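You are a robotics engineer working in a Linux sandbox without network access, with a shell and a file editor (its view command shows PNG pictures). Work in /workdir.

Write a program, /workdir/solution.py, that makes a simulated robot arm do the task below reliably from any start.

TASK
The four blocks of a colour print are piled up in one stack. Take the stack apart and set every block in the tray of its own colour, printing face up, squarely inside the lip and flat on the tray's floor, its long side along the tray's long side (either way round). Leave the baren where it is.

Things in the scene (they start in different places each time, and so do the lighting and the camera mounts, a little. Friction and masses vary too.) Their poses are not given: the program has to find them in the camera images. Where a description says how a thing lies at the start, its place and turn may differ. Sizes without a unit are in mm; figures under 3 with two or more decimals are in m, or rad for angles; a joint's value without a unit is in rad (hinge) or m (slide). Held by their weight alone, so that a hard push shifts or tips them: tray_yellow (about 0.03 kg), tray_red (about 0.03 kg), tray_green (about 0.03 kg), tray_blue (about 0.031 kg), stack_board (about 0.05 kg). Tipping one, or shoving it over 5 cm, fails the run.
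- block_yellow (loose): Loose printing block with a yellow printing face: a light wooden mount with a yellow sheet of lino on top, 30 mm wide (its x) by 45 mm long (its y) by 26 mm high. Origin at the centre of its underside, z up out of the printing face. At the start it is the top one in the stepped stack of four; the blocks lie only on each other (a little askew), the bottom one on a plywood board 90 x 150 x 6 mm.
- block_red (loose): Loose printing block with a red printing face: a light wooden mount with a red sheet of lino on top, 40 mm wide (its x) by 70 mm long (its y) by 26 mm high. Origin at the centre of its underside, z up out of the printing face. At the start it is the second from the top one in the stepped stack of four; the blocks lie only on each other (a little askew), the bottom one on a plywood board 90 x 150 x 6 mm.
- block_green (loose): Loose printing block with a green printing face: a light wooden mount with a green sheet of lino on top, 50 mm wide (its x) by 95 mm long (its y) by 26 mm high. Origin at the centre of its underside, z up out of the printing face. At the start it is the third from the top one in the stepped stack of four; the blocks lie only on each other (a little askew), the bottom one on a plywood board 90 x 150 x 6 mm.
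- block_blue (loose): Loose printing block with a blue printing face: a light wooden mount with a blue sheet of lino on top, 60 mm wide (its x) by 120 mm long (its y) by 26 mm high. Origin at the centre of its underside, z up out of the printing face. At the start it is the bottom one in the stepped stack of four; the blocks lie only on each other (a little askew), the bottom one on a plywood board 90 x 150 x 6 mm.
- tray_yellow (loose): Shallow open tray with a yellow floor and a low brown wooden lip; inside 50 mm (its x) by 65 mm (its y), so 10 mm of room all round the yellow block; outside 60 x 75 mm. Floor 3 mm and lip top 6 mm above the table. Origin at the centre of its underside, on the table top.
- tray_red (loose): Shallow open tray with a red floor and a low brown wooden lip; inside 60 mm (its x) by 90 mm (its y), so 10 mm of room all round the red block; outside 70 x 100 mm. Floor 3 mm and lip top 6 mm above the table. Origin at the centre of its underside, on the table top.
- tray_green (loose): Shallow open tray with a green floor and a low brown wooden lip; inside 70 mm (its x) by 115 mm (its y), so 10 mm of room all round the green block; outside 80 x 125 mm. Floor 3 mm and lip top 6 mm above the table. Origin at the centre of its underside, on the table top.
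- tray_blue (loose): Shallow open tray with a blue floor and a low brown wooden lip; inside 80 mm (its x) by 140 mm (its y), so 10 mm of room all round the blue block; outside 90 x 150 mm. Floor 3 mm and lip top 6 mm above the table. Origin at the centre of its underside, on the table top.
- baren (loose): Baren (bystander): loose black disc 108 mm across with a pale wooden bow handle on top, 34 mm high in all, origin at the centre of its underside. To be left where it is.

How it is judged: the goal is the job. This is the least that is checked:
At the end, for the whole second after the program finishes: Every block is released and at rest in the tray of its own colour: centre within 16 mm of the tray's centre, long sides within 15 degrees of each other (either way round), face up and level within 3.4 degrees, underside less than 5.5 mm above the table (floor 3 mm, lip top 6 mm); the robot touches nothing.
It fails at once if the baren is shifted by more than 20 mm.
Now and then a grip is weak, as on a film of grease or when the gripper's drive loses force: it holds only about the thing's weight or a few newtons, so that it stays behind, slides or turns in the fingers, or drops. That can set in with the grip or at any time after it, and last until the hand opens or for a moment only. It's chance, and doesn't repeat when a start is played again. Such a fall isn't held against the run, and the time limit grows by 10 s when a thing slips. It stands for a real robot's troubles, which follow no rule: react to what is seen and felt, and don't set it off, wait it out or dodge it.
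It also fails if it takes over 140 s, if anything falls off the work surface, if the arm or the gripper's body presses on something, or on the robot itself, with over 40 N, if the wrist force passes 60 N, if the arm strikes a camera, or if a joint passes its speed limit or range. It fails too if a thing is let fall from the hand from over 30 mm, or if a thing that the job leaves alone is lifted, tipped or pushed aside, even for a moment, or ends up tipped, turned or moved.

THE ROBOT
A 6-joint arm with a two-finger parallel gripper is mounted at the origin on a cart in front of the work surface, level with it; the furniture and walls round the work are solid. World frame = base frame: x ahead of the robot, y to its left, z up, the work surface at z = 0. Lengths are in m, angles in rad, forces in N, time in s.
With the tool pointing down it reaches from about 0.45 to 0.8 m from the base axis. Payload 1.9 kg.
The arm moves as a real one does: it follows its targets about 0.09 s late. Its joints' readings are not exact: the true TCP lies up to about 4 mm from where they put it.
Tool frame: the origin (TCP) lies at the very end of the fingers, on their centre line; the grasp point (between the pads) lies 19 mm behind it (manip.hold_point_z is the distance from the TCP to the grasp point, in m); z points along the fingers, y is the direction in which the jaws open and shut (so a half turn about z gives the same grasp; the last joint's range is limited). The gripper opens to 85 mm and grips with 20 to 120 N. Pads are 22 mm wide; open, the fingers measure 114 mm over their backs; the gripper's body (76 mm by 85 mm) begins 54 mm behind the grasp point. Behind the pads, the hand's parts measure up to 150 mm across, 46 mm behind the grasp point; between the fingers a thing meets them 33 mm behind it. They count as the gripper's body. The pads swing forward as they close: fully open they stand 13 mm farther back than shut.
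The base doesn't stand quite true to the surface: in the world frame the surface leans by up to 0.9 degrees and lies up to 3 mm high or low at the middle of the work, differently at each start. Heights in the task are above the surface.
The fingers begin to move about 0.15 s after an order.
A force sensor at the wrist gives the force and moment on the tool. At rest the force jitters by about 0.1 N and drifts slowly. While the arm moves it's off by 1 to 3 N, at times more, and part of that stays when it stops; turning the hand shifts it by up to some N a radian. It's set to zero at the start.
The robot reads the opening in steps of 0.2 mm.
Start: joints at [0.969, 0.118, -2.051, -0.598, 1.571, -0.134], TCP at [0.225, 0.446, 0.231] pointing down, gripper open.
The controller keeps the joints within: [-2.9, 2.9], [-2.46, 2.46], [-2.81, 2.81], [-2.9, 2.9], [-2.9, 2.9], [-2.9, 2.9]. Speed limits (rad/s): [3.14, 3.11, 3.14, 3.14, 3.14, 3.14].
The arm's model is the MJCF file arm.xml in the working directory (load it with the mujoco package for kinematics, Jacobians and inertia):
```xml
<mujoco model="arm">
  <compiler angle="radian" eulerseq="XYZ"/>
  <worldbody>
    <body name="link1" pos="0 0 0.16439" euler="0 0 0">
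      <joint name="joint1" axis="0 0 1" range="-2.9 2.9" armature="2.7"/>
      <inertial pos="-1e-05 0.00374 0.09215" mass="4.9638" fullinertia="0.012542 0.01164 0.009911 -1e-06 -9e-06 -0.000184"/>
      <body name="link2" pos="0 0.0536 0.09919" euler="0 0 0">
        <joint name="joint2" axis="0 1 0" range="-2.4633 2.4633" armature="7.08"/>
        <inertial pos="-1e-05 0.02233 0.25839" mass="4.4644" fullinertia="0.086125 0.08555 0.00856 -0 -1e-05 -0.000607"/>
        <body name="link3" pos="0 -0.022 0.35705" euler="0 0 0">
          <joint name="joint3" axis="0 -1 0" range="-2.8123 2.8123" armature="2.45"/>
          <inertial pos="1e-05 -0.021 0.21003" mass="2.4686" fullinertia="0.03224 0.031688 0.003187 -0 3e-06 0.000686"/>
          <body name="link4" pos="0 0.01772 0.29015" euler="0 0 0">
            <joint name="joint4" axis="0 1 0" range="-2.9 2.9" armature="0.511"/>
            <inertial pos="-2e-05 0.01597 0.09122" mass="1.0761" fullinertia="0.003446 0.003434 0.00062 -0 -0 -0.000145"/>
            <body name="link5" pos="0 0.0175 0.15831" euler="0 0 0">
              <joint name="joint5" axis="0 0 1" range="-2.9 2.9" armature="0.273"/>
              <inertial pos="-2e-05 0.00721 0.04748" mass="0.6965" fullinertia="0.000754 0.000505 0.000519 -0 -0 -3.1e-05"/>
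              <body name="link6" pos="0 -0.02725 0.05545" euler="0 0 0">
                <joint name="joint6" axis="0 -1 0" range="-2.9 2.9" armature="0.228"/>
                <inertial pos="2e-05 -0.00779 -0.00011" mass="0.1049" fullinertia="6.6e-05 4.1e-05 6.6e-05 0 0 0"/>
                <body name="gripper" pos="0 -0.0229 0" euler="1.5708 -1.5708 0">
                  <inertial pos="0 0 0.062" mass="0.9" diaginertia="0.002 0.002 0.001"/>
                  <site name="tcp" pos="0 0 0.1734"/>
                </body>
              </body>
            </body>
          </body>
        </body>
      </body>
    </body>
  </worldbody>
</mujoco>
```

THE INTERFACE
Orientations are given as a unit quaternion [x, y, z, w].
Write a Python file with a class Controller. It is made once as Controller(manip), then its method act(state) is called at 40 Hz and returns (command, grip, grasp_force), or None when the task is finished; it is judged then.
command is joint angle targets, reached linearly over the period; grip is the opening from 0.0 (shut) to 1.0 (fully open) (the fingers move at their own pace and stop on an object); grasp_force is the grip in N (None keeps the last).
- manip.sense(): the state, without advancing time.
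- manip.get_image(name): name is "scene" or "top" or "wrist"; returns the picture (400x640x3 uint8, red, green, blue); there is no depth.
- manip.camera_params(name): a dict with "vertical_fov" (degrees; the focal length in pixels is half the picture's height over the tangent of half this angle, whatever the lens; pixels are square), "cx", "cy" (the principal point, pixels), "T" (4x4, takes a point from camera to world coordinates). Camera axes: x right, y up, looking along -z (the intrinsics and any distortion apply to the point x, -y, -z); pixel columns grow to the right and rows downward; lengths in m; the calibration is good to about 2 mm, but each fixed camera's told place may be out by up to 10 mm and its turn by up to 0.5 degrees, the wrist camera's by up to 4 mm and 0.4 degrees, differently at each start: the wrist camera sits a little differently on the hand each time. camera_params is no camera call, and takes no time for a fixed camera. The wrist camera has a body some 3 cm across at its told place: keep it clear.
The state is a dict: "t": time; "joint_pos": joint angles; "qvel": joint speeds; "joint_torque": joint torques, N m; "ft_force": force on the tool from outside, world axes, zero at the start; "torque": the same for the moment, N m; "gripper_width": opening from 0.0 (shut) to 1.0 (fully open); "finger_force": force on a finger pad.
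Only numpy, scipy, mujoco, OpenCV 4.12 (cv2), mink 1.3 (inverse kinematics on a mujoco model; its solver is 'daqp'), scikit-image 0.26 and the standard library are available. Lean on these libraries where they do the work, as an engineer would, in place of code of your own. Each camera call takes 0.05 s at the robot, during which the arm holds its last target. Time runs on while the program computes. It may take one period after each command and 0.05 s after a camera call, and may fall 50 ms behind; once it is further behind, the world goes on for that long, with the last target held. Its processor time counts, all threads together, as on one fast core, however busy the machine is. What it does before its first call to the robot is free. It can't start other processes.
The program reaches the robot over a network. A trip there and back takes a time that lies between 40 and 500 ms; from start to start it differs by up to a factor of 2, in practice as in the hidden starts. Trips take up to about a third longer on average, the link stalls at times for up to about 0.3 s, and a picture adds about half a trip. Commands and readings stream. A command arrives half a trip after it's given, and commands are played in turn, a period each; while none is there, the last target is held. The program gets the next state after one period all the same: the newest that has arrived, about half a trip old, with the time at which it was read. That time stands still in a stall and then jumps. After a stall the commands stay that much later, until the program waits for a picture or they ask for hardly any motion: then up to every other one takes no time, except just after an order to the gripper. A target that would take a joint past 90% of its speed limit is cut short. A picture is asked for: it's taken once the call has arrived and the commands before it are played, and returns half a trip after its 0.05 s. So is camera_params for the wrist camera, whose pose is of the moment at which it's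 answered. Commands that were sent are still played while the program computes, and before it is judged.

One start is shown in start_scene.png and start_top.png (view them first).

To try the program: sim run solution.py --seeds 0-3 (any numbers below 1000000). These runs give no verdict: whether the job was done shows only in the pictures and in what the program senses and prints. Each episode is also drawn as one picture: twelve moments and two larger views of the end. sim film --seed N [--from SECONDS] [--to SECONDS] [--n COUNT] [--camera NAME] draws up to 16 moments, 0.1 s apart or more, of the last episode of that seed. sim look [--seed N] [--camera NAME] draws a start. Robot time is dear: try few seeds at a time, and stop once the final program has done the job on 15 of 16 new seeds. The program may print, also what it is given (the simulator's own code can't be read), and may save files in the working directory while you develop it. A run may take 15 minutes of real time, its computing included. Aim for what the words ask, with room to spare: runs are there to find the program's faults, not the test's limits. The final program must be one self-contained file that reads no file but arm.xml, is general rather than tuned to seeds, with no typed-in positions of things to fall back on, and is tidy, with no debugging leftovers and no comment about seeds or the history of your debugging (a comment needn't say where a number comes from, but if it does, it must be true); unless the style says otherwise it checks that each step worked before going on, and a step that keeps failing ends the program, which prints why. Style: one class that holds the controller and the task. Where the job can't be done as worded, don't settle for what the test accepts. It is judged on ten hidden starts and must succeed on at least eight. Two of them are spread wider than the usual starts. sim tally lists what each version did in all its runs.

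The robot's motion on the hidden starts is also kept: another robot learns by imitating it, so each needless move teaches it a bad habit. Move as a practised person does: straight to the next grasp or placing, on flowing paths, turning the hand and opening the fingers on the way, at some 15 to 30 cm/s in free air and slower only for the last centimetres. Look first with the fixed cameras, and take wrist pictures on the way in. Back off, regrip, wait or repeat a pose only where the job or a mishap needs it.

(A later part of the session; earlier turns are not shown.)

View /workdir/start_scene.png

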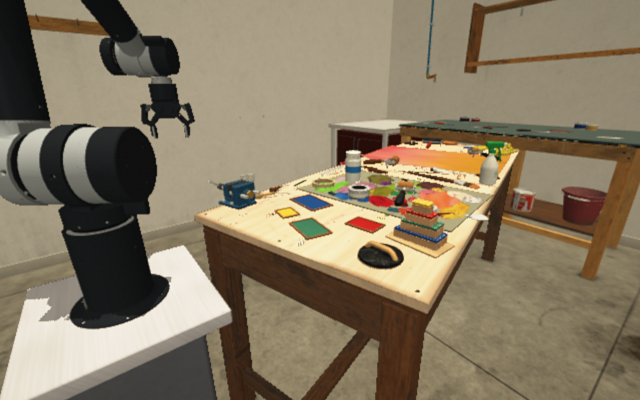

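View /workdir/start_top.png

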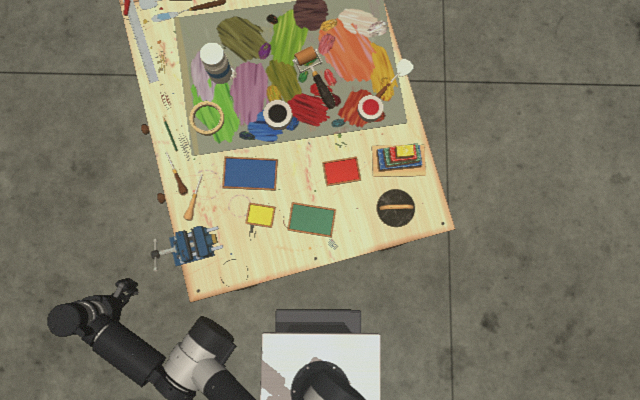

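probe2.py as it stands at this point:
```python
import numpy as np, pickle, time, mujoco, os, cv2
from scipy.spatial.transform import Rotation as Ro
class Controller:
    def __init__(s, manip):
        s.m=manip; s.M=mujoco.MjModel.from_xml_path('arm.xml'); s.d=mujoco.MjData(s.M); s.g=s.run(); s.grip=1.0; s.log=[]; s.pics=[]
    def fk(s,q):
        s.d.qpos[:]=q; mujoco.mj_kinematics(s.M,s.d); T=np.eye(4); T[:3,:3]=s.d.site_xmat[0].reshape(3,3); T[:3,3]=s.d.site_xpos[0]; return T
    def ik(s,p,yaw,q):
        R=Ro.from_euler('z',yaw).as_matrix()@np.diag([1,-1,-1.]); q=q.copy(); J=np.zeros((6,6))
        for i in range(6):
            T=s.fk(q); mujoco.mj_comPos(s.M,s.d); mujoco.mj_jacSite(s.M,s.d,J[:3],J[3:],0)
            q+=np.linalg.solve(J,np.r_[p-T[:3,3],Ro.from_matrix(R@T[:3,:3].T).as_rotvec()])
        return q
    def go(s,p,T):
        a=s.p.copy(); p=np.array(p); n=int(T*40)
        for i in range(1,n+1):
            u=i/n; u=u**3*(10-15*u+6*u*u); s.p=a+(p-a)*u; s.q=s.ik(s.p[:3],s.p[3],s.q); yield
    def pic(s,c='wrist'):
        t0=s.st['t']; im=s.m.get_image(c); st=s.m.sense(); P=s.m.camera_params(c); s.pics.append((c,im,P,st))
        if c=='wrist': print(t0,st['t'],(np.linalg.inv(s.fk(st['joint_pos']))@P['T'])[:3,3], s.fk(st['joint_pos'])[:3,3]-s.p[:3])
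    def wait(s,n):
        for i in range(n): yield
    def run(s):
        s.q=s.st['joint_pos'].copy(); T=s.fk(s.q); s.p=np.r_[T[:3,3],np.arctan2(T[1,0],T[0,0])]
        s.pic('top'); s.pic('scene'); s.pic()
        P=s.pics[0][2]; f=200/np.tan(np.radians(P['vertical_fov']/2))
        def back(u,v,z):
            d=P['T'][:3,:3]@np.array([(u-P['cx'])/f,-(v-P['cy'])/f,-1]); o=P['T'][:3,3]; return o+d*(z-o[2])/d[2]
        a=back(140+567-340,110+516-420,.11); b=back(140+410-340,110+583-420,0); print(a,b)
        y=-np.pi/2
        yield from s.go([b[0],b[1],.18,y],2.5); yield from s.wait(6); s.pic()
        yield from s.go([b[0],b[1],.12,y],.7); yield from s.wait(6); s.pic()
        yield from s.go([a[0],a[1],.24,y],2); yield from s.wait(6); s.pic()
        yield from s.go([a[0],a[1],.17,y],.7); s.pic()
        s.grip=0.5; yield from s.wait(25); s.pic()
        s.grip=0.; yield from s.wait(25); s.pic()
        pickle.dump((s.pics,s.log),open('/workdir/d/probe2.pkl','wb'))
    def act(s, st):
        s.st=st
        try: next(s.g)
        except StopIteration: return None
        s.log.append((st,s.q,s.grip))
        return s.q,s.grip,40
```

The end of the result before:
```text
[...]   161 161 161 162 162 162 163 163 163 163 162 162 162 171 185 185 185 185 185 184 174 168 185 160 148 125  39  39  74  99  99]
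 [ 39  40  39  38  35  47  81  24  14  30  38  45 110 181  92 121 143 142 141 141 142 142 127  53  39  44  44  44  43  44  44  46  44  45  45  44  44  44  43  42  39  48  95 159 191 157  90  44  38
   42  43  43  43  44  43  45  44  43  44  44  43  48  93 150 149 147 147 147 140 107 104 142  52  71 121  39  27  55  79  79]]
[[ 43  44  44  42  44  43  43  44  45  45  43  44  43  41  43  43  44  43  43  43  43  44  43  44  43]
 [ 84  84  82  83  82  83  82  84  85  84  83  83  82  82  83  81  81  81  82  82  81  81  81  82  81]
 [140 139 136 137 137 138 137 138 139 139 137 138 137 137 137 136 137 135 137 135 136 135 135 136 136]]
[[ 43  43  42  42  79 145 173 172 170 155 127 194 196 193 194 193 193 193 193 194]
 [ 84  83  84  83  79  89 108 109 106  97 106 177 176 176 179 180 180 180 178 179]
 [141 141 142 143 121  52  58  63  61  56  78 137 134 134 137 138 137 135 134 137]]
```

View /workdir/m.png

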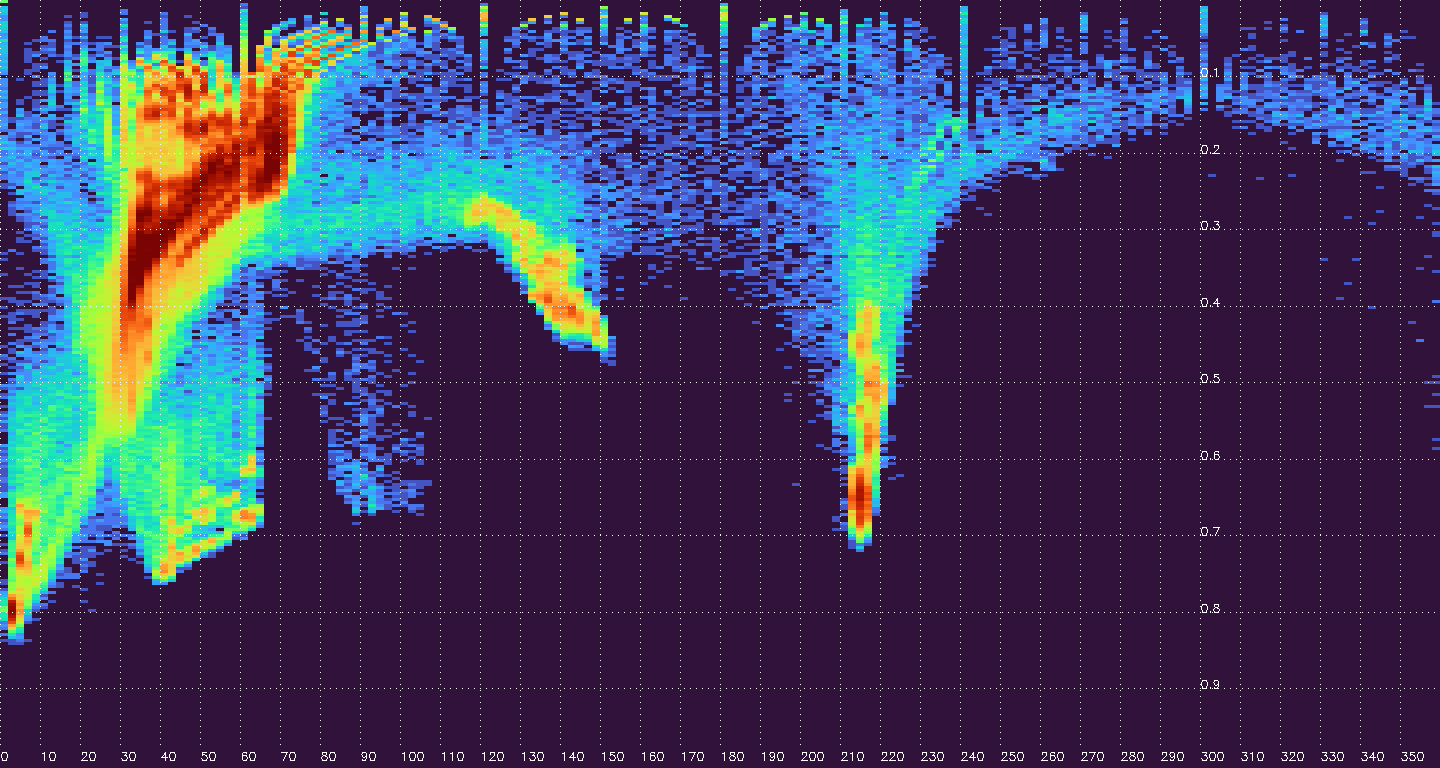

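```bash
cd /workdir; cat > solution.py <<'E'
"""Take a stack of four printing blocks apart and set each block in the tray of its colour.

The top camera finds the trays, the stack and the baren. The wrist camera measures each block
on the way in (by the white line carved round its face) and, above the tray, the held block and
the tray in one picture, so that calibration errors cancel. The last millimetres are felt.

Poses are 4x4 matrices. A block's frame lies at the centre of its printing face, a tray's at the
centre of its floor; in both, y runs along the long side and z points up.
"""
import cv2
import mujoco
import numpy as np
from scipy.interpolate import BSpline
from scipy.optimize import least_squares
from scipy.spatial.transform import Rotation

PERIOD = 0.025

# The things, from the top of the stack down: width and length of the blocks.
SIZE = {"yellow": (0.030, 0.045), "red": (0.040, 0.070),
        "green": (0.050, 0.095), "blue": (0.060, 0.120)}
HEIGHT = 0.026
BOARD = 0.006
LINE_INSET = 0.0025      # from a block's side to the middle of its white line
ROOM = 0.010             # between a block and its tray's lip
FLOOR = 0.003
LIP_RISE = 0.003
LIP_WIDTH = 0.005
BAREN_RADIUS = 0.054
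BAREN_HEIGHT = 0.034

# Hue from, hue to (degrees) and least saturation.
COLOUR = {"yellow": (35, 70, 0.52), "red": (340, 12, 0.48), "green": (100, 170, 0.20),
          "blue": (207, 235, 0.30), "lip": (13, 34, 0.42)}

# The plan of the work surface that is searched: its corner, cell size and cells in x and y.
PLAN_CORNER = np.array([0.20, -0.55])
PLAN_CELL = 0.0025
PLAN_SHAPE = (280, 440)

UP = np.array([0.0, 0.0, 1.0])


class Controller:
    # ------------------------------------------------------------------ geometry

    @staticmethod
    def pose(position, yaw=0.0):
        T = np.eye(4)
        T[:3, :3] = Rotation.from_rotvec(yaw * UP).as_matrix()
        T[:3, 3] = position
        return T

    @staticmethod
    def apply(T, points):
        return points @ T[:3, :3].T + T[:3, 3]

    @staticmethod
    def nudged(T, step, axes):
        """T shifted by step[:3] and turned about its origin by step[3:], both given in axes."""
        out = T.copy()
        out[:3, 3] += axes @ step[:3]
        out[:3, :3] = cv2.Rodrigues(axes @ step[3:])[0] @ T[:3, :3]
        return out

    @staticmethod
    def outline(size, spacing, margin=0.0):
        """Points along a rectangle's sides, margin short of the corners, and their normals."""
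        points, normals = [], []
        for axis in (0, 1):
            reach = size[1 - axis] / 2 - margin
            along = np.linspace(-reach, reach, int(2 * reach / spacing) + 2)
            for sign in (-1, 1):
                normal = np.tile(sign * np.eye(3)[axis], (len(along), 1))
                points.append(normal * size[axis] / 2 + np.outer(along, np.eye(3)[1 - axis]))
                normals.append(normal)
        return np.vstack(points), np.vstack(normals)

    @staticmethod
    def corners(colour):
        w, l = SIZE[colour]
        return np.array([[x * w / 2, y * l / 2, z] for z in (0.0, -HEIGHT)
                         for x in (-1, 1) for y in (-1, 1)])

    # ------------------------------------------------------------------ pictures

    @staticmethod
    def make_view(image, params, T):
        """A picture with its camera's pose and intrinsics and a mask for each colour."""
        focal = image.shape[0] / 2 / np.tan(np.radians(params["vertical_fov"]) / 2)
        rgb = image.astype(np.float32)
        hue, sat, value = cv2.split(cv2.cvtColor(rgb, cv2.COLOR_RGB2HSV))
        view = {"rgb": rgb, "value": value, "T": T, "scale": np.array([focal, -focal]),
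                "centre": np.array([params["cx"], params["cy"]])}
        for name, (low, high, least) in COLOUR.items():
            band = (hue >= low) & (hue <= high) if low < high else (hue >= low) | (hue <= high)
            view[name] = (band & (sat > least) & (value > 30)).astype(np.uint8)
        return view

    @staticmethod
    def project(view, points):
        local = (points - view["T"][:3, 3]) @ view["T"][:3, :3]
        return view["centre"] + view["scale"] * local[..., :2] / np.maximum(-local[..., 2:], 1e-3)

    @staticmethod
    def on_plane(view, pixels, z):
        flat = (pixels - view["centre"]) / view["scale"]
        rays = np.concatenate([flat, -np.ones_like(flat[..., :1])], -1) @ view["T"][:3, :3].T
        origin = view["T"][:3, 3]
        return origin + rays * (z - origin[2]) / rays[..., 2:]

    @staticmethod
    def sample(image, pixels):
        """The image at a two-dimensional array of pixel positions; zero outside it."""
        return cv2.remap(image.astype(np.float32, copy=False), pixels.astype(np.float32), None,
                         cv2.INTER_LINEAR)

    def plan_view(self, view, image, z):
        """The image redrawn on the plan, as if all it shows lay at height z."""
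        cells = np.array([[0, 0], [PLAN_SHAPE[0], 0], PLAN_SHAPE, [0, PLAN_SHAPE[1]]])
        pixels = self.project(view, np.c_[PLAN_CORNER + cells * PLAN_CELL, np.full(4, z)])
        H = cv2.getPerspectiveTransform(np.float32(pixels), np.float32(cells[:, ::-1]))
        return cv2.warpPerspective(np.float32(image), H, PLAN_SHAPE[::-1])

    # ------------------------------------------------------------------ survey from above

    def survey_tray(self, view, colour):
        """Match the tray's floor and lip to the plan; part of the tray may be hidden."""
        floor = self.plan_view(view, view[colour], FLOOR)
        lip = self.plan_view(view, view["lip"], FLOOR + LIP_RISE)
        half = (np.array(SIZE[colour]) / 2 + ROOM) / PLAN_CELL
        count, labels, stats, centres = cv2.connectedComponentsWithStats(np.uint8(floor > 0.5))
        share = stats[:, cv2.CC_STAT_AREA] / (4 * half.prod())
        rimmed = cv2.dilate(lip, np.ones((5, 5))) > 0.5
        rim = np.bincount(labels[rimmed], minlength=count)
        patches = [i for i in np.argsort(-rim) if i and share[i] > 0.08][:3]

        reach = int(np.hypot(*half)) + 5
        dx, dy = np.mgrid[-reach:reach + 1, -reach:reach + 1].astype(np.float32)
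        floor, lip = np.pad(floor, 2 * reach), np.pad(lip, 2 * reach)
        best, found = 0.0, None
        for yaw in np.radians(np.arange(0, 180, 4)):
            c, s = np.cos(yaw), np.sin(yaw)
            out = np.maximum(abs(c * dx + s * dy) - half[0], abs(c * dy - s * dx) - half[1])
            inner, ring = (out < 0) & (out > -3), (out > 0) & (out < 2)
            around, core = (out > 1) & (out < 4), out <= -3
            for_floor = np.float32(0.3 * inner / inner.sum() + 0.3 * core / core.sum()
                                   - 0.5 * around / around.sum())
            for_lip = np.float32(0.6 * ring / ring.sum() - 0.5 * core / core.sum())
            for i in patches:
                slack = int(np.clip(reach * (1.1 - share[i]), 5, reach))
                corner = centres[i][::-1].astype(int) + reach - slack
                box = tuple(slice(a, a + 2 * (reach + slack) + 1) for a in corner)
                score = (cv2.matchTemplate(floor[box], for_floor, cv2.TM_CCORR)
                         + cv2.matchTemplate(lip[box], for_lip, cv2.TM_CCORR))
                if score.max() > best:
                    best = score.max()
                    cell = corner - reach + np.unravel_index(score.argmax(), score.shape)
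                    found = self.pose([*(PLAN_CORNER + cell * PLAN_CELL), FLOOR], yaw)
        self.dbg = best
        if best < 0.15:
            raise RuntimeError(f"the {colour} tray is not to be seen")
        refined = self.fit_tray(view, colour, found, [0.004, 0.004, 1e-5, 1e-5, 1e-5, 0.1], (2, 2))
        return found if refined is None else refined

    def survey_stack(self, view):
        """Poses of the stacked blocks: where the four colours lie in steps round one centre."""
        levels = {c: BOARD + HEIGHT * (len(SIZE) - i) for i, c in enumerate(SIZE)}
        plans = {c: self.plan_view(view, view[c], z) for c, z in levels.items()}
        window = int(0.13 / PLAN_CELL) | 1
        top, *lower = SIZE
        nearby = np.min([cv2.boxFilter(plans[c], -1, (window, window), normalize=False)
                         for c in lower], axis=0)
        patch = int(SIZE[top][0] / PLAN_CELL) | 1
        likely = cv2.blur(plans[top], (patch, patch)) * (nearby > 5)
        peaks = np.argwhere((likely > 0.25) & (likely == cv2.dilate(likely, np.ones((9, 9)))))
        if not len(peaks):
            raise RuntimeError("the stack is not to be seen")
        shifts = np.mgrid[-2:3, -2:3].reshape(2, -1).T
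        cells = (peaks[:, None] + shifts).reshape(-1, 2)
        best, found = 0.0, None
        for yaw in np.radians(np.arange(0, 180, 4)):
            turn = self.pose(np.zeros(3), yaw)[:2, :2]
            seen = []
            for colour, size in SIZE.items():
                ring = self.outline(np.array(size) - 0.008, 0.005)[0][:, :2] @ turn.T / PLAN_CELL
                seen.append(self.sample(plans[colour], (cells[:, None] + ring)[..., ::-1]).mean(1))
            score = np.sqrt(seen).mean(0)
            if score.max() > best:
                best, found = score.max(), (PLAN_CORNER + cells[score.argmax()] * PLAN_CELL, yaw)
        self.dbg = best
        if best < 0.35:
            raise RuntimeError("the stack is not to be seen")
        return {c: self.pose([*found[0], z], found[1]) for c, z in levels.items()}

    def survey_baren(self, view):
        """The baren's place: a dark disc on a light ground."""
        light = self.plan_view(view, view["value"], 0.005)
        dark = np.float32(light < 0.45 * np.percentile(light, 85))
        reach = int(BAREN_RADIUS / PLAN_CELL) + 6
        radius = np.hypot(*np.mgrid[-reach:reach + 1, -reach:reach + 1]) * PLAN_CELL / BAREN_RADIUS
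        disc, around = radius < 0.95, (radius > 1.05) & (radius < 1.25)
        score = cv2.filter2D(dark, -1, np.float32(disc / disc.sum() - around / around.sum()))
        return PLAN_CORNER + np.array(np.unravel_index(score.argmax(), score.shape)) * PLAN_CELL

    # ------------------------------------------------------------------ fine measurement

    def profiles(self, view, T, points, normals, reach):
        """Search lines across an outline in the picture: their pixels, half a pixel apart."""
        middle = self.project(view, self.apply(T, points))
        along = self.project(view, self.apply(T, points + 1e-3 * np.cross(UP, normals))) - middle
        outward = self.project(view, self.apply(T, points + 1e-3 * normals)) - middle
        across = along[:, ::-1] * [1, -1] / np.linalg.norm(along, axis=1, keepdims=True)
        across *= np.sign(np.sum(across * outward, axis=1, keepdims=True))
        steps = np.arange(-2 * reach, 2 * reach + 1) / 2
        return middle[:, None] + steps[:, None] * across[:, None], across

    @staticmethod
    def peaks(lines, signal, allowed):
        """On each search line the allowed peak of the signal nearest its middle, to a subpixel."""
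        left, mid, right = signal[:, :-2], signal[:, 1:-1], signal[:, 2:]
        peak = (mid >= left) & (mid > right) & allowed[:, 1:-1]
        off_centre = abs(np.arange(mid.shape[1]) - mid.shape[1] // 2)
        at = np.arange(len(lines)), np.where(peak, off_centre, np.inf).argmin(1)
        bend = np.minimum(left[at] - 2 * mid[at] + right[at], -1e-6)
        fraction = (left[at] - right[at]) / (2 * bend)
        pixels = lines[:, 1:][at] + fraction[:, None] * (lines[:, 1] - lines[:, 0])
        return pixels, peak.any(1)

    def adjust(self, view, prior, step, spread, axes, points, pixels, across):
        """Robust least squares: the step from the prior pose that lays points on their edges."""
        def misses(x):
            T = self.nudged(prior, x * spread, axes)
            return np.sum((self.project(view, self.apply(T, points)) - pixels) * across, axis=1)

        def residuals(x):
            miss = misses(x) / 0.7
            return np.r_[np.sign(miss) * np.sqrt(np.log1p(miss ** 2)), x]

        x = least_squares(residuals, step / spread, method="lm", max_nfev=60, ftol=1e-4).x
        return x * spread, abs(misses(x)) < 1.0

    def fit_tray(self, view, colour, prior, spread, reaches, hidden=None):
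        """Fit the border between the tray's floor and its lip; None if too little is seen."""
        points, normals = self.outline(np.array(SIZE[colour]) + 2 * ROOM, 0.003, 0.003)
        camera = self.apply(np.linalg.inv(prior), view["T"][:3, 3])
        points[np.sum((camera - points) * normals, axis=1) > 0, 2] = LIP_RISE
        free = np.ones(view["value"].shape, np.float32)
        if hidden is not None:
            hull = cv2.convexHull(np.int32(self.project(view, hidden)))
            cv2.fillConvexPoly(free, hull, 0.0)
            cv2.polylines(free, [hull], True, 0.0, 7)
        T, step, spread = prior, np.zeros(6), np.array(spread)
        for reach in reaches:
            lines, across = self.profiles(view, T, points, normals, reach + 2)
            change = np.linalg.norm(np.gradient(self.sample(view["rgb"], lines), axis=1), axis=2)
            floor = self.sample(view[colour], lines) > 0.5
            lip = cv2.dilate(self.sample(view["lip"], lines), np.ones((1, 9)), anchor=(0, 0)) > 0.5
            border = np.roll(floor, 3, 1) & ~np.roll(floor, -3, 1) & lip & (change > 3)
            border &= (change >= cv2.dilate(change, np.ones((1, 5)))) & (self.sample(free, lines) > 0.5)
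            border[:, :3] = border[:, -3:] = False
            pixels, seen = self.peaks(lines, change, border)
            if seen.sum() < 10:
                return None
            step, good = self.adjust(view, prior, step, spread, np.eye(3), points[seen],
                                     pixels[seen], across[seen])
            T = self.nudged(prior, step, np.eye(3))
        self.dbg2 = (points[seen], pixels[seen], good)
        return T if good.sum() >= 10 else None

    @staticmethod
    def carving(view, colour):
        """How white each pixel is against the face round it, and where that marks carving."""
        key = colour + " carving"
        if key not in view:
            red, green, blue = cv2.split(view["rgb"])
            pale = cv2.min(cv2.min(red, green), blue)
            ridge = cv2.morphologyEx(pale, cv2.MORPH_TOPHAT, np.ones((7, 7)))
            face = cv2.morphologyEx(view[colour], cv2.MORPH_CLOSE, np.ones((7, 7)))
            view[key] = ridge, np.uint8((ridge > 0.25 * pale) & (ridge > 12) & (face > 0))
        return view[key]

    def best_match(self, view, colour, poses):
        """Of many block poses, the one whose white line lies best on carving in the picture."""
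        carved = self.carving(view, colour)[1]
        near = np.exp(-cv2.distanceTransform(1 - carved, cv2.DIST_L2, 3) / 3)
        size = np.array(SIZE[colour]) - 2 * LINE_INSET
        points = self.outline(size, size.sum() / 16)[0]
        world = points @ poses[:, :3, :3].transpose(0, 2, 1) + poses[:, None, :3, 3]
        return poses[self.sample(near, self.project(view, world)).mean(1).argmax()]

    def fit_block(self, view, colour, prior, spread, axes):
        """Fit the block's white line; returns the pose and the share of the line that agrees."""
        ridge, carved = self.carving(view, colour)
        points, normals = self.outline(np.array(SIZE[colour]) - 2 * LINE_INSET, 0.002, 0.002)
        T, step, spread = prior, np.zeros(6), np.array(spread)
        for reach in (6, 3, 2):
            lines, across = self.profiles(view, T, points, normals, reach)
            white = cv2.GaussianBlur(self.sample(ridge, lines), (7, 1), 1.5)
            pixels, seen = self.peaks(lines, white, self.sample(carved, lines) > 0.3)
            if seen.sum() < 12:
                return prior, 0.0
            step, good = self.adjust(view, prior, step, spread, axes, points[seen],
                                     pixels[seen], across[seen])
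            T = self.nudged(prior, step, axes)
        self.dbg2 = (points[seen], pixels[seen], good)
        ends = good & (normals[seen, 1] != 0)
        return T, good.sum() / len(points) if ends.sum() >= 5 else 0.0
E
cat > t1.py <<'E'
import pickle,cv2,numpy as np,time
from solution import *
cv2.setNumThreads(1)
np.set_printoptions(precision=4,suppress=True,linewidth=160)
P,L=pickle.load(open('d/probe2.pkl','rb'))
c=Controller.__new__(Controller)
par=P[0][2]; out=[]
import sys,glob
for f in sorted(glob.glob('tops/*.png'),key=lambda f:int(f[5:-4]))[int(sys.argv[1]):][:40]:
    im=cv2.imread(f); v=c.make_view(im[...,::-1].copy(),par,par['T']); t=time.time(); sc=[]
    big=cv2.resize(im,None,fx=2,fy=2)
    def draw(T,size,col):
        p=np.array([[-1,-1,0],[1,-1,0],[1,1,0],[-1,1,0]])*np.r_[size,0]/2
        cv2.polylines(big,[np.int32(c.project(v,c.apply(T,p))*2+1)],True,col,1)
    for k in SIZE:
        T=c.survey_tray(v,k); sc.append(c.dbg); draw(T,np.array(SIZE[k])+.02,(255,0,255))
    S=c.survey_stack(v); sc.append(c.dbg); draw(S['blue'],SIZE['blue'],(255,0,255))
    b=c.survey_baren(v); cv2.circle(big,np.int32(c.project(v,np.r_[b,0])*2),8,(0,255,0),2)
    print(f,np.round(sc,2),round(time.time()-t,2)); out.append(cv2.resize(big[250:610,360:930],None,fx=.7,fy=.7,interpolation=cv2.INTER_AREA))
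cv2.imwrite('m.png',np.vstack([np.hstack(out[i:i+5]) for i in range(0,40,5)]))
E
python t1.py 0
```

View /workdir/m.png

```text
tops/10.png [1.03 1.04 0.98 0.64 0.69] 3.4
tops/11.png [1.01 1.07 0.99 0.92 0.74] 3.5
tops/12.png [0.95 0.98 0.96 0.92 0.78] 4.47
tops/13.png [1.04 1.04 0.88 0.66 0.8 ] 2.99
tops/14.png [1.02 1.06 0.78 0.91 0.69] 2.99
tops/15.png [0.9  1.12 0.78 0.86 0.7 ] 3.92
tops/16.png [0.97 1.01 0.91 0.92 0.74] 4.0
tops/17.png [0.96 0.98 0.91 0.9  0.69] 2.95
tops/18.png [1.03 1.08 1.   0.98 0.77] 4.2
tops/19.png [0.98 1.09 0.98 0.91 0.71] 3.63
tops/20.png [1.13 1.05 0.98 0.86 0.57] 3.22
tops/21.png [0.66 1.   0.93 0.94 0.71] 3.73
tops/22.png [1.01 1.03 0.96 0.98 0.76] 4.47
tops/23.png [1.08 1.09 1.01 0.93 0.76] 3.77
tops/24.png [0.97 1.01 0.94 0.87 0.73] 4.8
tops/25.png [1.15 1.04 0.97 0.97 0.62] 3.48
tops/26.png [1.   0.99 0.91 0.92 0.72] 4.76
tops/27.png [1.04 1.   0.98 0.95 0.77] 3.9
tops/28.png [0.92 1.04 0.92 0.87 0.79] 5.21
tops/29.png [1.05 1.14 0.98 0.95 0.77] 4.42
tops/30.png [1.08 1.07 1.01 0.91 0.67] 3.42
tops/31.png [0.92 0.97 0.96 0.92 0.74] 4.26
tops/32.png [0.98 0.76 0.96 0.89 0.78] 4.96
tops/33.png [0.95 1.09 1.01 0.97 0.74] 5.36
tops/34.png [0.95 1.05 0.92 0.88 0.66] 3.73
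tops/35.png [0.94 1.03 0.96 0.93 0.67] 3.56
tops/36.png [1.02 0.85 0.94 0.93 0.72] 4.34
tops/37.png [0.95 1.   0.96 0.94 0.78] 4.34
tops/38.png [0.94 1.1  0.93 0.8  0.67] 3.84
tops/39.png [1.06 1.01 0.98 0.91 0.77] 4.84
tops/40.png [0.91 1.03 0.95 0.73 0.73] 5.08
tops/41.png [1.05 1.05 0.97 0.54 0.71] 3.47
tops/42.png [0.93 0.99 0.93 0.86 0.62] 4.1
tops/43.png [0.97 1.07 0.98 0.92 0.78] 3.63
tops/44.png [0.99 1.12 1.01 0.95 0.76] 3.66
tops/45.png [1.05 1.07 0.97 0.92 0.79] 3.67
tops/46.png [0.99 1.05 0.79 0.91 0.72] 4.22
tops/47.png [0.96 1.02 0.91 0.81 0.76] 4.24
tops/48.png [1.02 1.09 0.98 0.99 0.76] 3.96
tops/49.png [1.05 1.   0.95 0.94 0.67] 4.87
```

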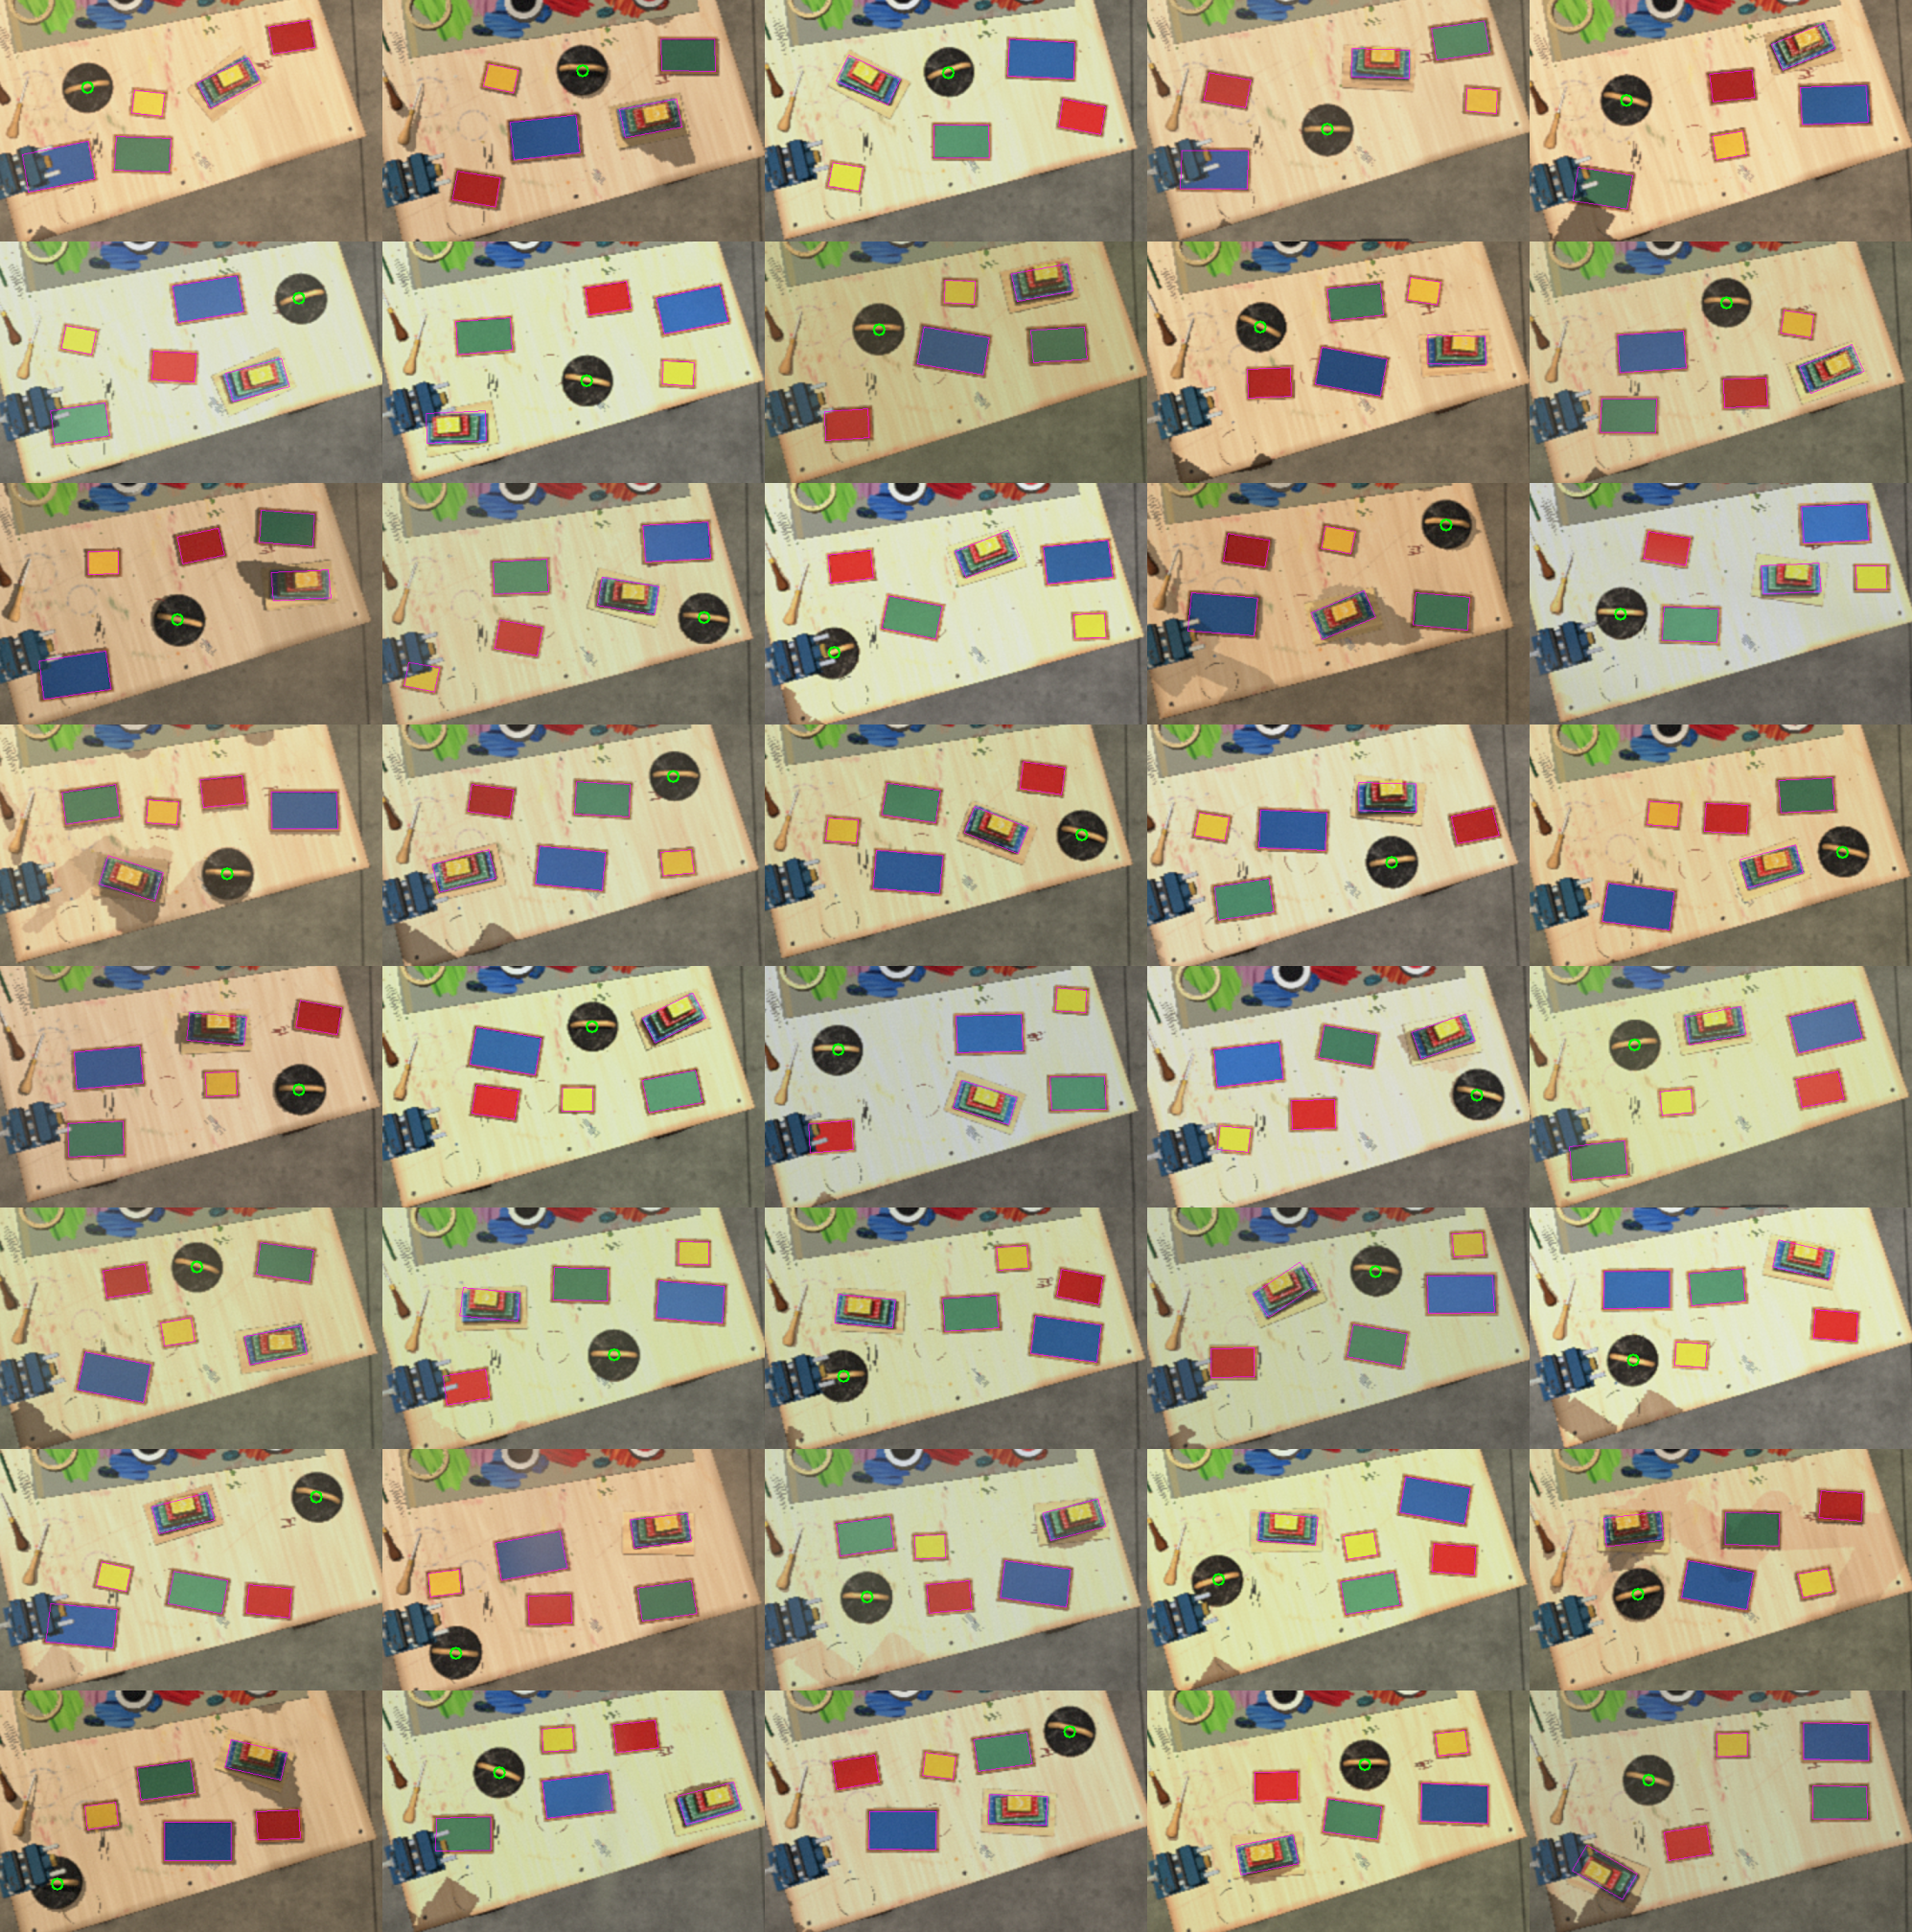

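```bash
cd /workdir; python - <<'E'
import re
s=open('solution.py').read()
a=s.index("    def survey_tray"); b=s.index("    def survey_baren")
s=s[:a]+'''    def survey_tray(self, view, colour):
        """Match the tray's floor and lip to the plan; part of the tray may be hidden."""
        floor = self.plan_view(view, view[colour], FLOOR)
        lip = self.plan_view(view, view["lip"], FLOOR + LIP_RISE)
        size = (np.array(SIZE[colour]) + 2 * ROOM) / PLAN_CELL
        count, labels, stats, centres = cv2.connectedComponentsWithStats(np.uint8(floor > 0.5))
        share = stats[:, cv2.CC_STAT_AREA] / size.prod()
        rim = np.bincount(labels[cv2.dilate(lip, np.ones((5, 5))) > 0.5], minlength=count)
        patches = [i for i in np.argsort(-rim) if i and 0.08 < share[i] < 2][:4]
        evidence = [(floor, 0.3, 0.4 * size), (floor, 0.4, size - 2), (floor, -0.4, size + 3),
                    (lip, 0.6, size + 2), (lip, -0.5, 0.6 * size)]
        rings = [self.outline(ring, ring.sum() / 14)[0] for _, _, ring in evidence]

        def match(centre, shifts, yaws):
            grid = centre + np.stack(np.meshgrid(shifts, shifts), -1).reshape(-1, 2)
            score = sum(weight * self.ring_means(plan, ring, grid, yaws)
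                        for (plan, weight, _), ring in zip(evidence, rings))
            i, j = np.unravel_index(score.argmax(), score.shape)
            return score[i, j], grid[j], yaws[i]

        best = (0.0, None, None)
        for i in patches:
            slack = np.ceil(0.25 * size[1] * max(1.1 - share[i], 0.1))
            _, centre, yaw = match(centres[i][::-1], 2 * np.arange(-slack, slack + 1),
                                   np.radians(np.arange(0, 180, 7.5)))
            found = match(centre, np.arange(-2, 2.1), yaw + np.radians(np.arange(-6, 7, 2)))
            best = max(best, found, key=lambda f: f[0])
            if best[0] > 0.8:
                break
        self.dbg = best[0]
        if best[0] < 0.2:
            raise RuntimeError(f"the {colour} tray is not to be seen")
        rough = self.pose([*(PLAN_CORNER + best[1] * PLAN_CELL), FLOOR], best[2])
        fine = self.fit_tray(view, colour, rough, [0.004, 0.004, 1e-5, 1e-5, 1e-5, 0.1], (2,))
        return rough if fine is None else fine

    def survey_stack(self, view):
        """Poses of the stacked blocks: where the four colours lie in steps round one centre."""
        levels = {c: BOARD + HEIGHT * (len(SIZE) - i) for i, c in enumerate(SIZE)}
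        plans = {c: self.plan_view(view, view[c], z) for c, z in levels.items()}
        top, *lower = SIZE
        window, patch = int(0.13 / PLAN_CELL) | 1, int(SIZE[top][0] / PLAN_CELL) | 1
        nearby = np.min([cv2.boxFilter(plans[c], -1, (window, window), normalize=False)
                         for c in lower], axis=0)
        likely = cv2.GaussianBlur(plans[top], (0, 0), patch / 3) * (nearby > 5)
        peaks = np.argwhere((likely > 0.2) & (likely == cv2.dilate(likely, np.ones((9, 9)))))
        if not len(peaks):
            raise RuntimeError("the stack is not to be seen")
        cells = (peaks[:, None] + np.mgrid[-2:3, -2:3].reshape(2, -1).T).reshape(-1, 2)
        yaws = np.radians(np.arange(0, 180, 5))
        rings = {c: self.outline(np.array(size) - 0.008, sum(size) / 18)[0] for c, size in SIZE.items()}
        score = np.mean([np.sqrt(self.ring_means(plans[c], rings[c] / PLAN_CELL, cells, yaws))
                         for c in SIZE], axis=0)
        self.dbg = score.max()
        if score.max() < 0.35:
            raise RuntimeError("the stack is not to be seen")
        i, j = np.unravel_index(score.argmax(), score.shape)
        return {c: self.pose([*(PLAN_CORNER + cells[j] * PLAN_CELL), z], yaws[i])
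                for c, z in levels.items()}

'''+s[b:]
s=s.replace('''    # ------------------------------------------------------------------ survey from above
''','''    def ring_means(self, plan, ring, centres, yaws):
        """The plan's mean along a ring of points, for every yaw (rows) and centre (columns)."""
        turned = (Rotation.from_rotvec(np.outer(yaws, UP)).as_matrix() @ ring.T)[:, 1::-1]
        pixels = np.float32(centres[:, ::-1])[:, None] + np.float32(turned).transpose(0, 2, 1).reshape(-1, 2)
        return self.sample(plan, pixels).reshape(len(centres), len(yaws), -1).mean(2).T

    # ------------------------------------------------------------------ survey from above
''').replace("pixels.astype(np.float32), None","np.ascontiguousarray(pixels, np.float32), None")
open('solution.py','w').write(s)
E
python -m cProfile -s tottime t1.py 0 | head -65
cat > t2.py <<'E'
import pickle,cv2,numpy as np,time
import solution
from solution import *
np.set_printoptions(precision=4,suppress=True,linewidth=160)
P,L=pickle.load(open('d/probe2.pkl','rb'))
c=Controller.__new__(Controller)
v=c.make_view(P[0][1],P[0][2],P[0][2]['T']); S=c.survey_stack(v); Y=c.survey_tray(v,'yellow')
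print(S['yellow'][:3,3],Y[:3,3])
for ins in (.002,.0025,.003):
  solution.LINE_INSET=ins
  for k in (5,6,7):
    v=c.make_view(P[k][1],P[k][2],P[k][2]['T'])
    G=np.array([c.nudged(S['yellow'],np.array([x,y,0,0,0,a]),np.eye(3)) for x in np.arange(-.02,.021,.002) for y in np.arange(-.02,.021,.002) for a in np.arange(-.2,.21,.05)])
    T=c.best_match(v,'yellow',G); t=time.time()
    T,q=c.fit_block(v,'yellow',T,[.01,.01,.01,.01,.01,.2],np.eye(3))
    p,px,g=c.dbg2; r=c.project(v,c.apply(T,p))-px
    print(ins,k,T[:3,3],q,time.time()-t,[r[abs(p[:,a]-s*abs(p[:,a]).max())<1e-6][:,a].mean().round(2) for a in (0,1) for s in (-1,1)])
for k in (3,4):
    v=c.make_view(P[k][1],P[k][2],P[k][2]['T']); T=c.fit_tray(v,'yellow',Y,[.01,.01,.005,.01,.01,.1],(20,8,3)); print(T[:3,3],c.dbg2[2].sum(),len(c.dbg2[2]))
E
python t2.py
```

```text
tops/10.png [1.2  1.17 1.13 0.66 0.68] 0.26
tops/11.png [1.17 1.21 1.09 1.06 0.73] 0.17
tops/12.png [1.12 1.15 1.09 1.04 0.77] 0.14
tops/13.png [1.14 1.21 1.03 0.74 0.8 ] 0.28
tops/14.png [1.19 1.2  0.76 1.06 0.7 ] 0.24
tops/15.png [1.06 1.19 0.94 1.01 0.69] 0.26
tops/16.png [1.07 1.16 1.09 1.05 0.74] 0.24
tops/17.png [1.04 1.14 1.05 1.   0.68] 0.31
tops/18.png [1.19 1.22 1.13 1.09 0.78] 0.2
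tops/19.png [1.17 1.17 1.11 1.08 0.71] 0.15
tops/20.png [1.21 1.2  1.08 0.97 0.57] 0.16
tops/21.png [0.79 1.14 1.04 1.02 0.71] 0.18
tops/22.png [1.19 1.16 1.14 1.07 0.76] 0.18
tops/23.png [1.17 1.19 1.15 1.05 0.75] 0.14
tops/24.png [1.03 1.16 1.1  0.99 0.74] 0.19
tops/25.png [1.21 1.19 1.09 1.08 0.63] 0.18
tops/26.png [1.16 1.15 1.1  1.11 0.74] 0.18
tops/27.png [1.14 1.18 1.11 1.09 0.76] 0.2
tops/28.png [1.09 1.18 1.12 1.06 0.79] 0.17
tops/29.png [1.18 1.19 1.11 1.15 0.78] 0.16
tops/30.png [1.13 1.18 1.14 1.08 0.63] 0.16
tops/31.png [0.99 1.17 1.08 1.07 0.74] 0.15
tops/32.png [1.02 0.9  1.12 1.09 0.78] 0.19
tops/33.png [0.99 1.17 1.15 1.09 0.61] 0.14
tops/34.png [1.09 1.21 1.   1.03 0.67] 0.16
tops/35.png [1.12 1.19 1.12 1.12 0.68] 0.15
tops/36.png [1.07 1.   1.13 1.08 0.72] 0.22
tops/37.png [1.09 1.14 1.1  1.07 0.79] 0.17
tops/38.png [1.06 1.17 1.06 0.99 0.67] 0.22
tops/39.png [1.17 1.17 1.13 1.09 0.74] 0.15
tops/40.png [1.07 1.19 1.11 0.85 0.74] 0.17
tops/41.png [1.2  1.21 1.13 0.55 0.7 ] 0.29
tops/42.png [1.07 1.18 1.07 1.02 0.62] 0.16
tops/43.png [1.12 1.17 1.14 1.08 0.78] 0.19
tops/44.png [1.16 1.19 1.1  1.15 0.76] 0.19
tops/45.png [1.21 1.21 1.14 1.1  0.78] 0.18
tops/46.png [1.08 1.18 0.94 1.03 0.71] 0.17
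tops/47.png [1.12 1.19 1.07 1.02 0.66] 0.19
tops/48.png [1.16 1.17 1.1  1.12 0.78] 0.17
tops/49.png [1.1  1.18 1.11 1.11 0.67] 0.15
         1516539 function calls (1498323 primitive calls) in 12.388 seconds

   Ordered by: internal time

   ncalls  tottime  percall  cumtime  percall filename:lineno(function)
       40    1.555    0.039    1.555    0.039 {filter2D}
     2241    1.399    0.001    1.414    0.001 shape_base.py:220(vstack)
     2180    0.911    0.000    1.655    0.001 solution.py:125(ring_means)
      520    0.808    0.002    0.808    0.002 {warpPerspective}
     2820    0.533    0.000    0.533    0.000 {remap}
       40    0.473    0.012    0.473    0.012 {imread}
     6879    0.361    0.000    0.361    0.000 {Rodrigues}
   104/85    0.302    0.003    0.414    0.005 {built-in method _imp.exec_dynamic}
     1024    0.290    0.000    0.290    0.000 {method 'read' of '_io.BufferedReader' objects}
  104/101    0.277    0.003    0.284    0.003 {built-in method _imp.create_dynamic}
       40    0.240    0.006    0.240    0.006 {split}
        1    0.230    0.230    0.230    0.230 {imwrite}
     7959    0.219    0.000    0.219    0.000 solution.py:100(project)
       40    0.208    0.005    0.208    0.005 {cvtColor}
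    16567    0.206    0.000    0.206    0.000 {method 'reduce' of 'numpy.ufunc' objects}
     7319    0.178    0.000    0.240    0.000 _index_tricks_impl.py:344(__getitem__)
       80    0.170    0.002    0.170    0.002 {resize}
      517    0.168    0.000    0.168    0.000 {built-in method marshal.loads}
     6879    0.164    0.000    0.534    0.000 solution.py:58(nudged)
     7559    0.102    0.000    0.102    0.000 solution.py:54(apply)
[ 0.525  -0.0975  0.11  ] [0.3516 0.3278 0.003 ]
0.002 5 [ 0.5192 -0.1056  0.0969] 0.8939393939393939 0.01986384391784668 [np.float64(-0.24), np.float64(0.3), np.float64(-0.28), np.float64(0.19)]
0.002 6 [ 0.5203 -0.1057  0.1011] 0.9545454545454546 0.024982929229736328 [np.float64(-0.28), np.float64(0.27), np.float64(-0.25), np.float64(0.18)]
0.002 7 [ 0.5195 -0.1054  0.1014] 0.9545454545454546 0.02078986167907715 [np.float64(-0.24), np.float64(0.25), np.float64(-0.29), np.float64(0.23)]
0.0025 5 [ 0.5188 -0.1077  0.1049] 0.953125 0.020414352416992188 [np.float64(-0.16), np.float64(0.14), np.float64(-0.09), np.float64(0.07)]
0.0025 6 [ 0.5199 -0.1081  0.1078] 0.96875 0.02074456214904785 [np.float64(-0.12), np.float64(0.12), np.float64(-0.09), np.float64(0.08)]
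0.0025 7 [ 0.5191 -0.1078  0.1079] 0.96875 0.02124190330505371 [np.float64(-0.17), np.float64(0.17), np.float64(-0.13), np.float64(0.11)]
0.003 5 [ 0.5185 -0.1101  0.1137] 0.9516129032258065 0.016161680221557617 [np.float64(0.04), np.float64(-0.04), np.float64(0.08), np.float64(-0.06)]
0.003 6 [ 0.5195 -0.1105  0.1144] 1.0 0.017643451690673828 [np.float64(0.02), np.float64(-0.05), np.float64(0.06), np.float64(-0.05)]
0.003 7 [ 0.5188 -0.1102  0.1146] 0.967741935483871 0.0173032283782959 [np.float64(0.04), np.float64(-0.04), np.float64(0.04), np.float64(-0.03)]
[0.3445 0.3169 0.0044] 47 47
[0.3447 0.317  0.0057] 47 47
```

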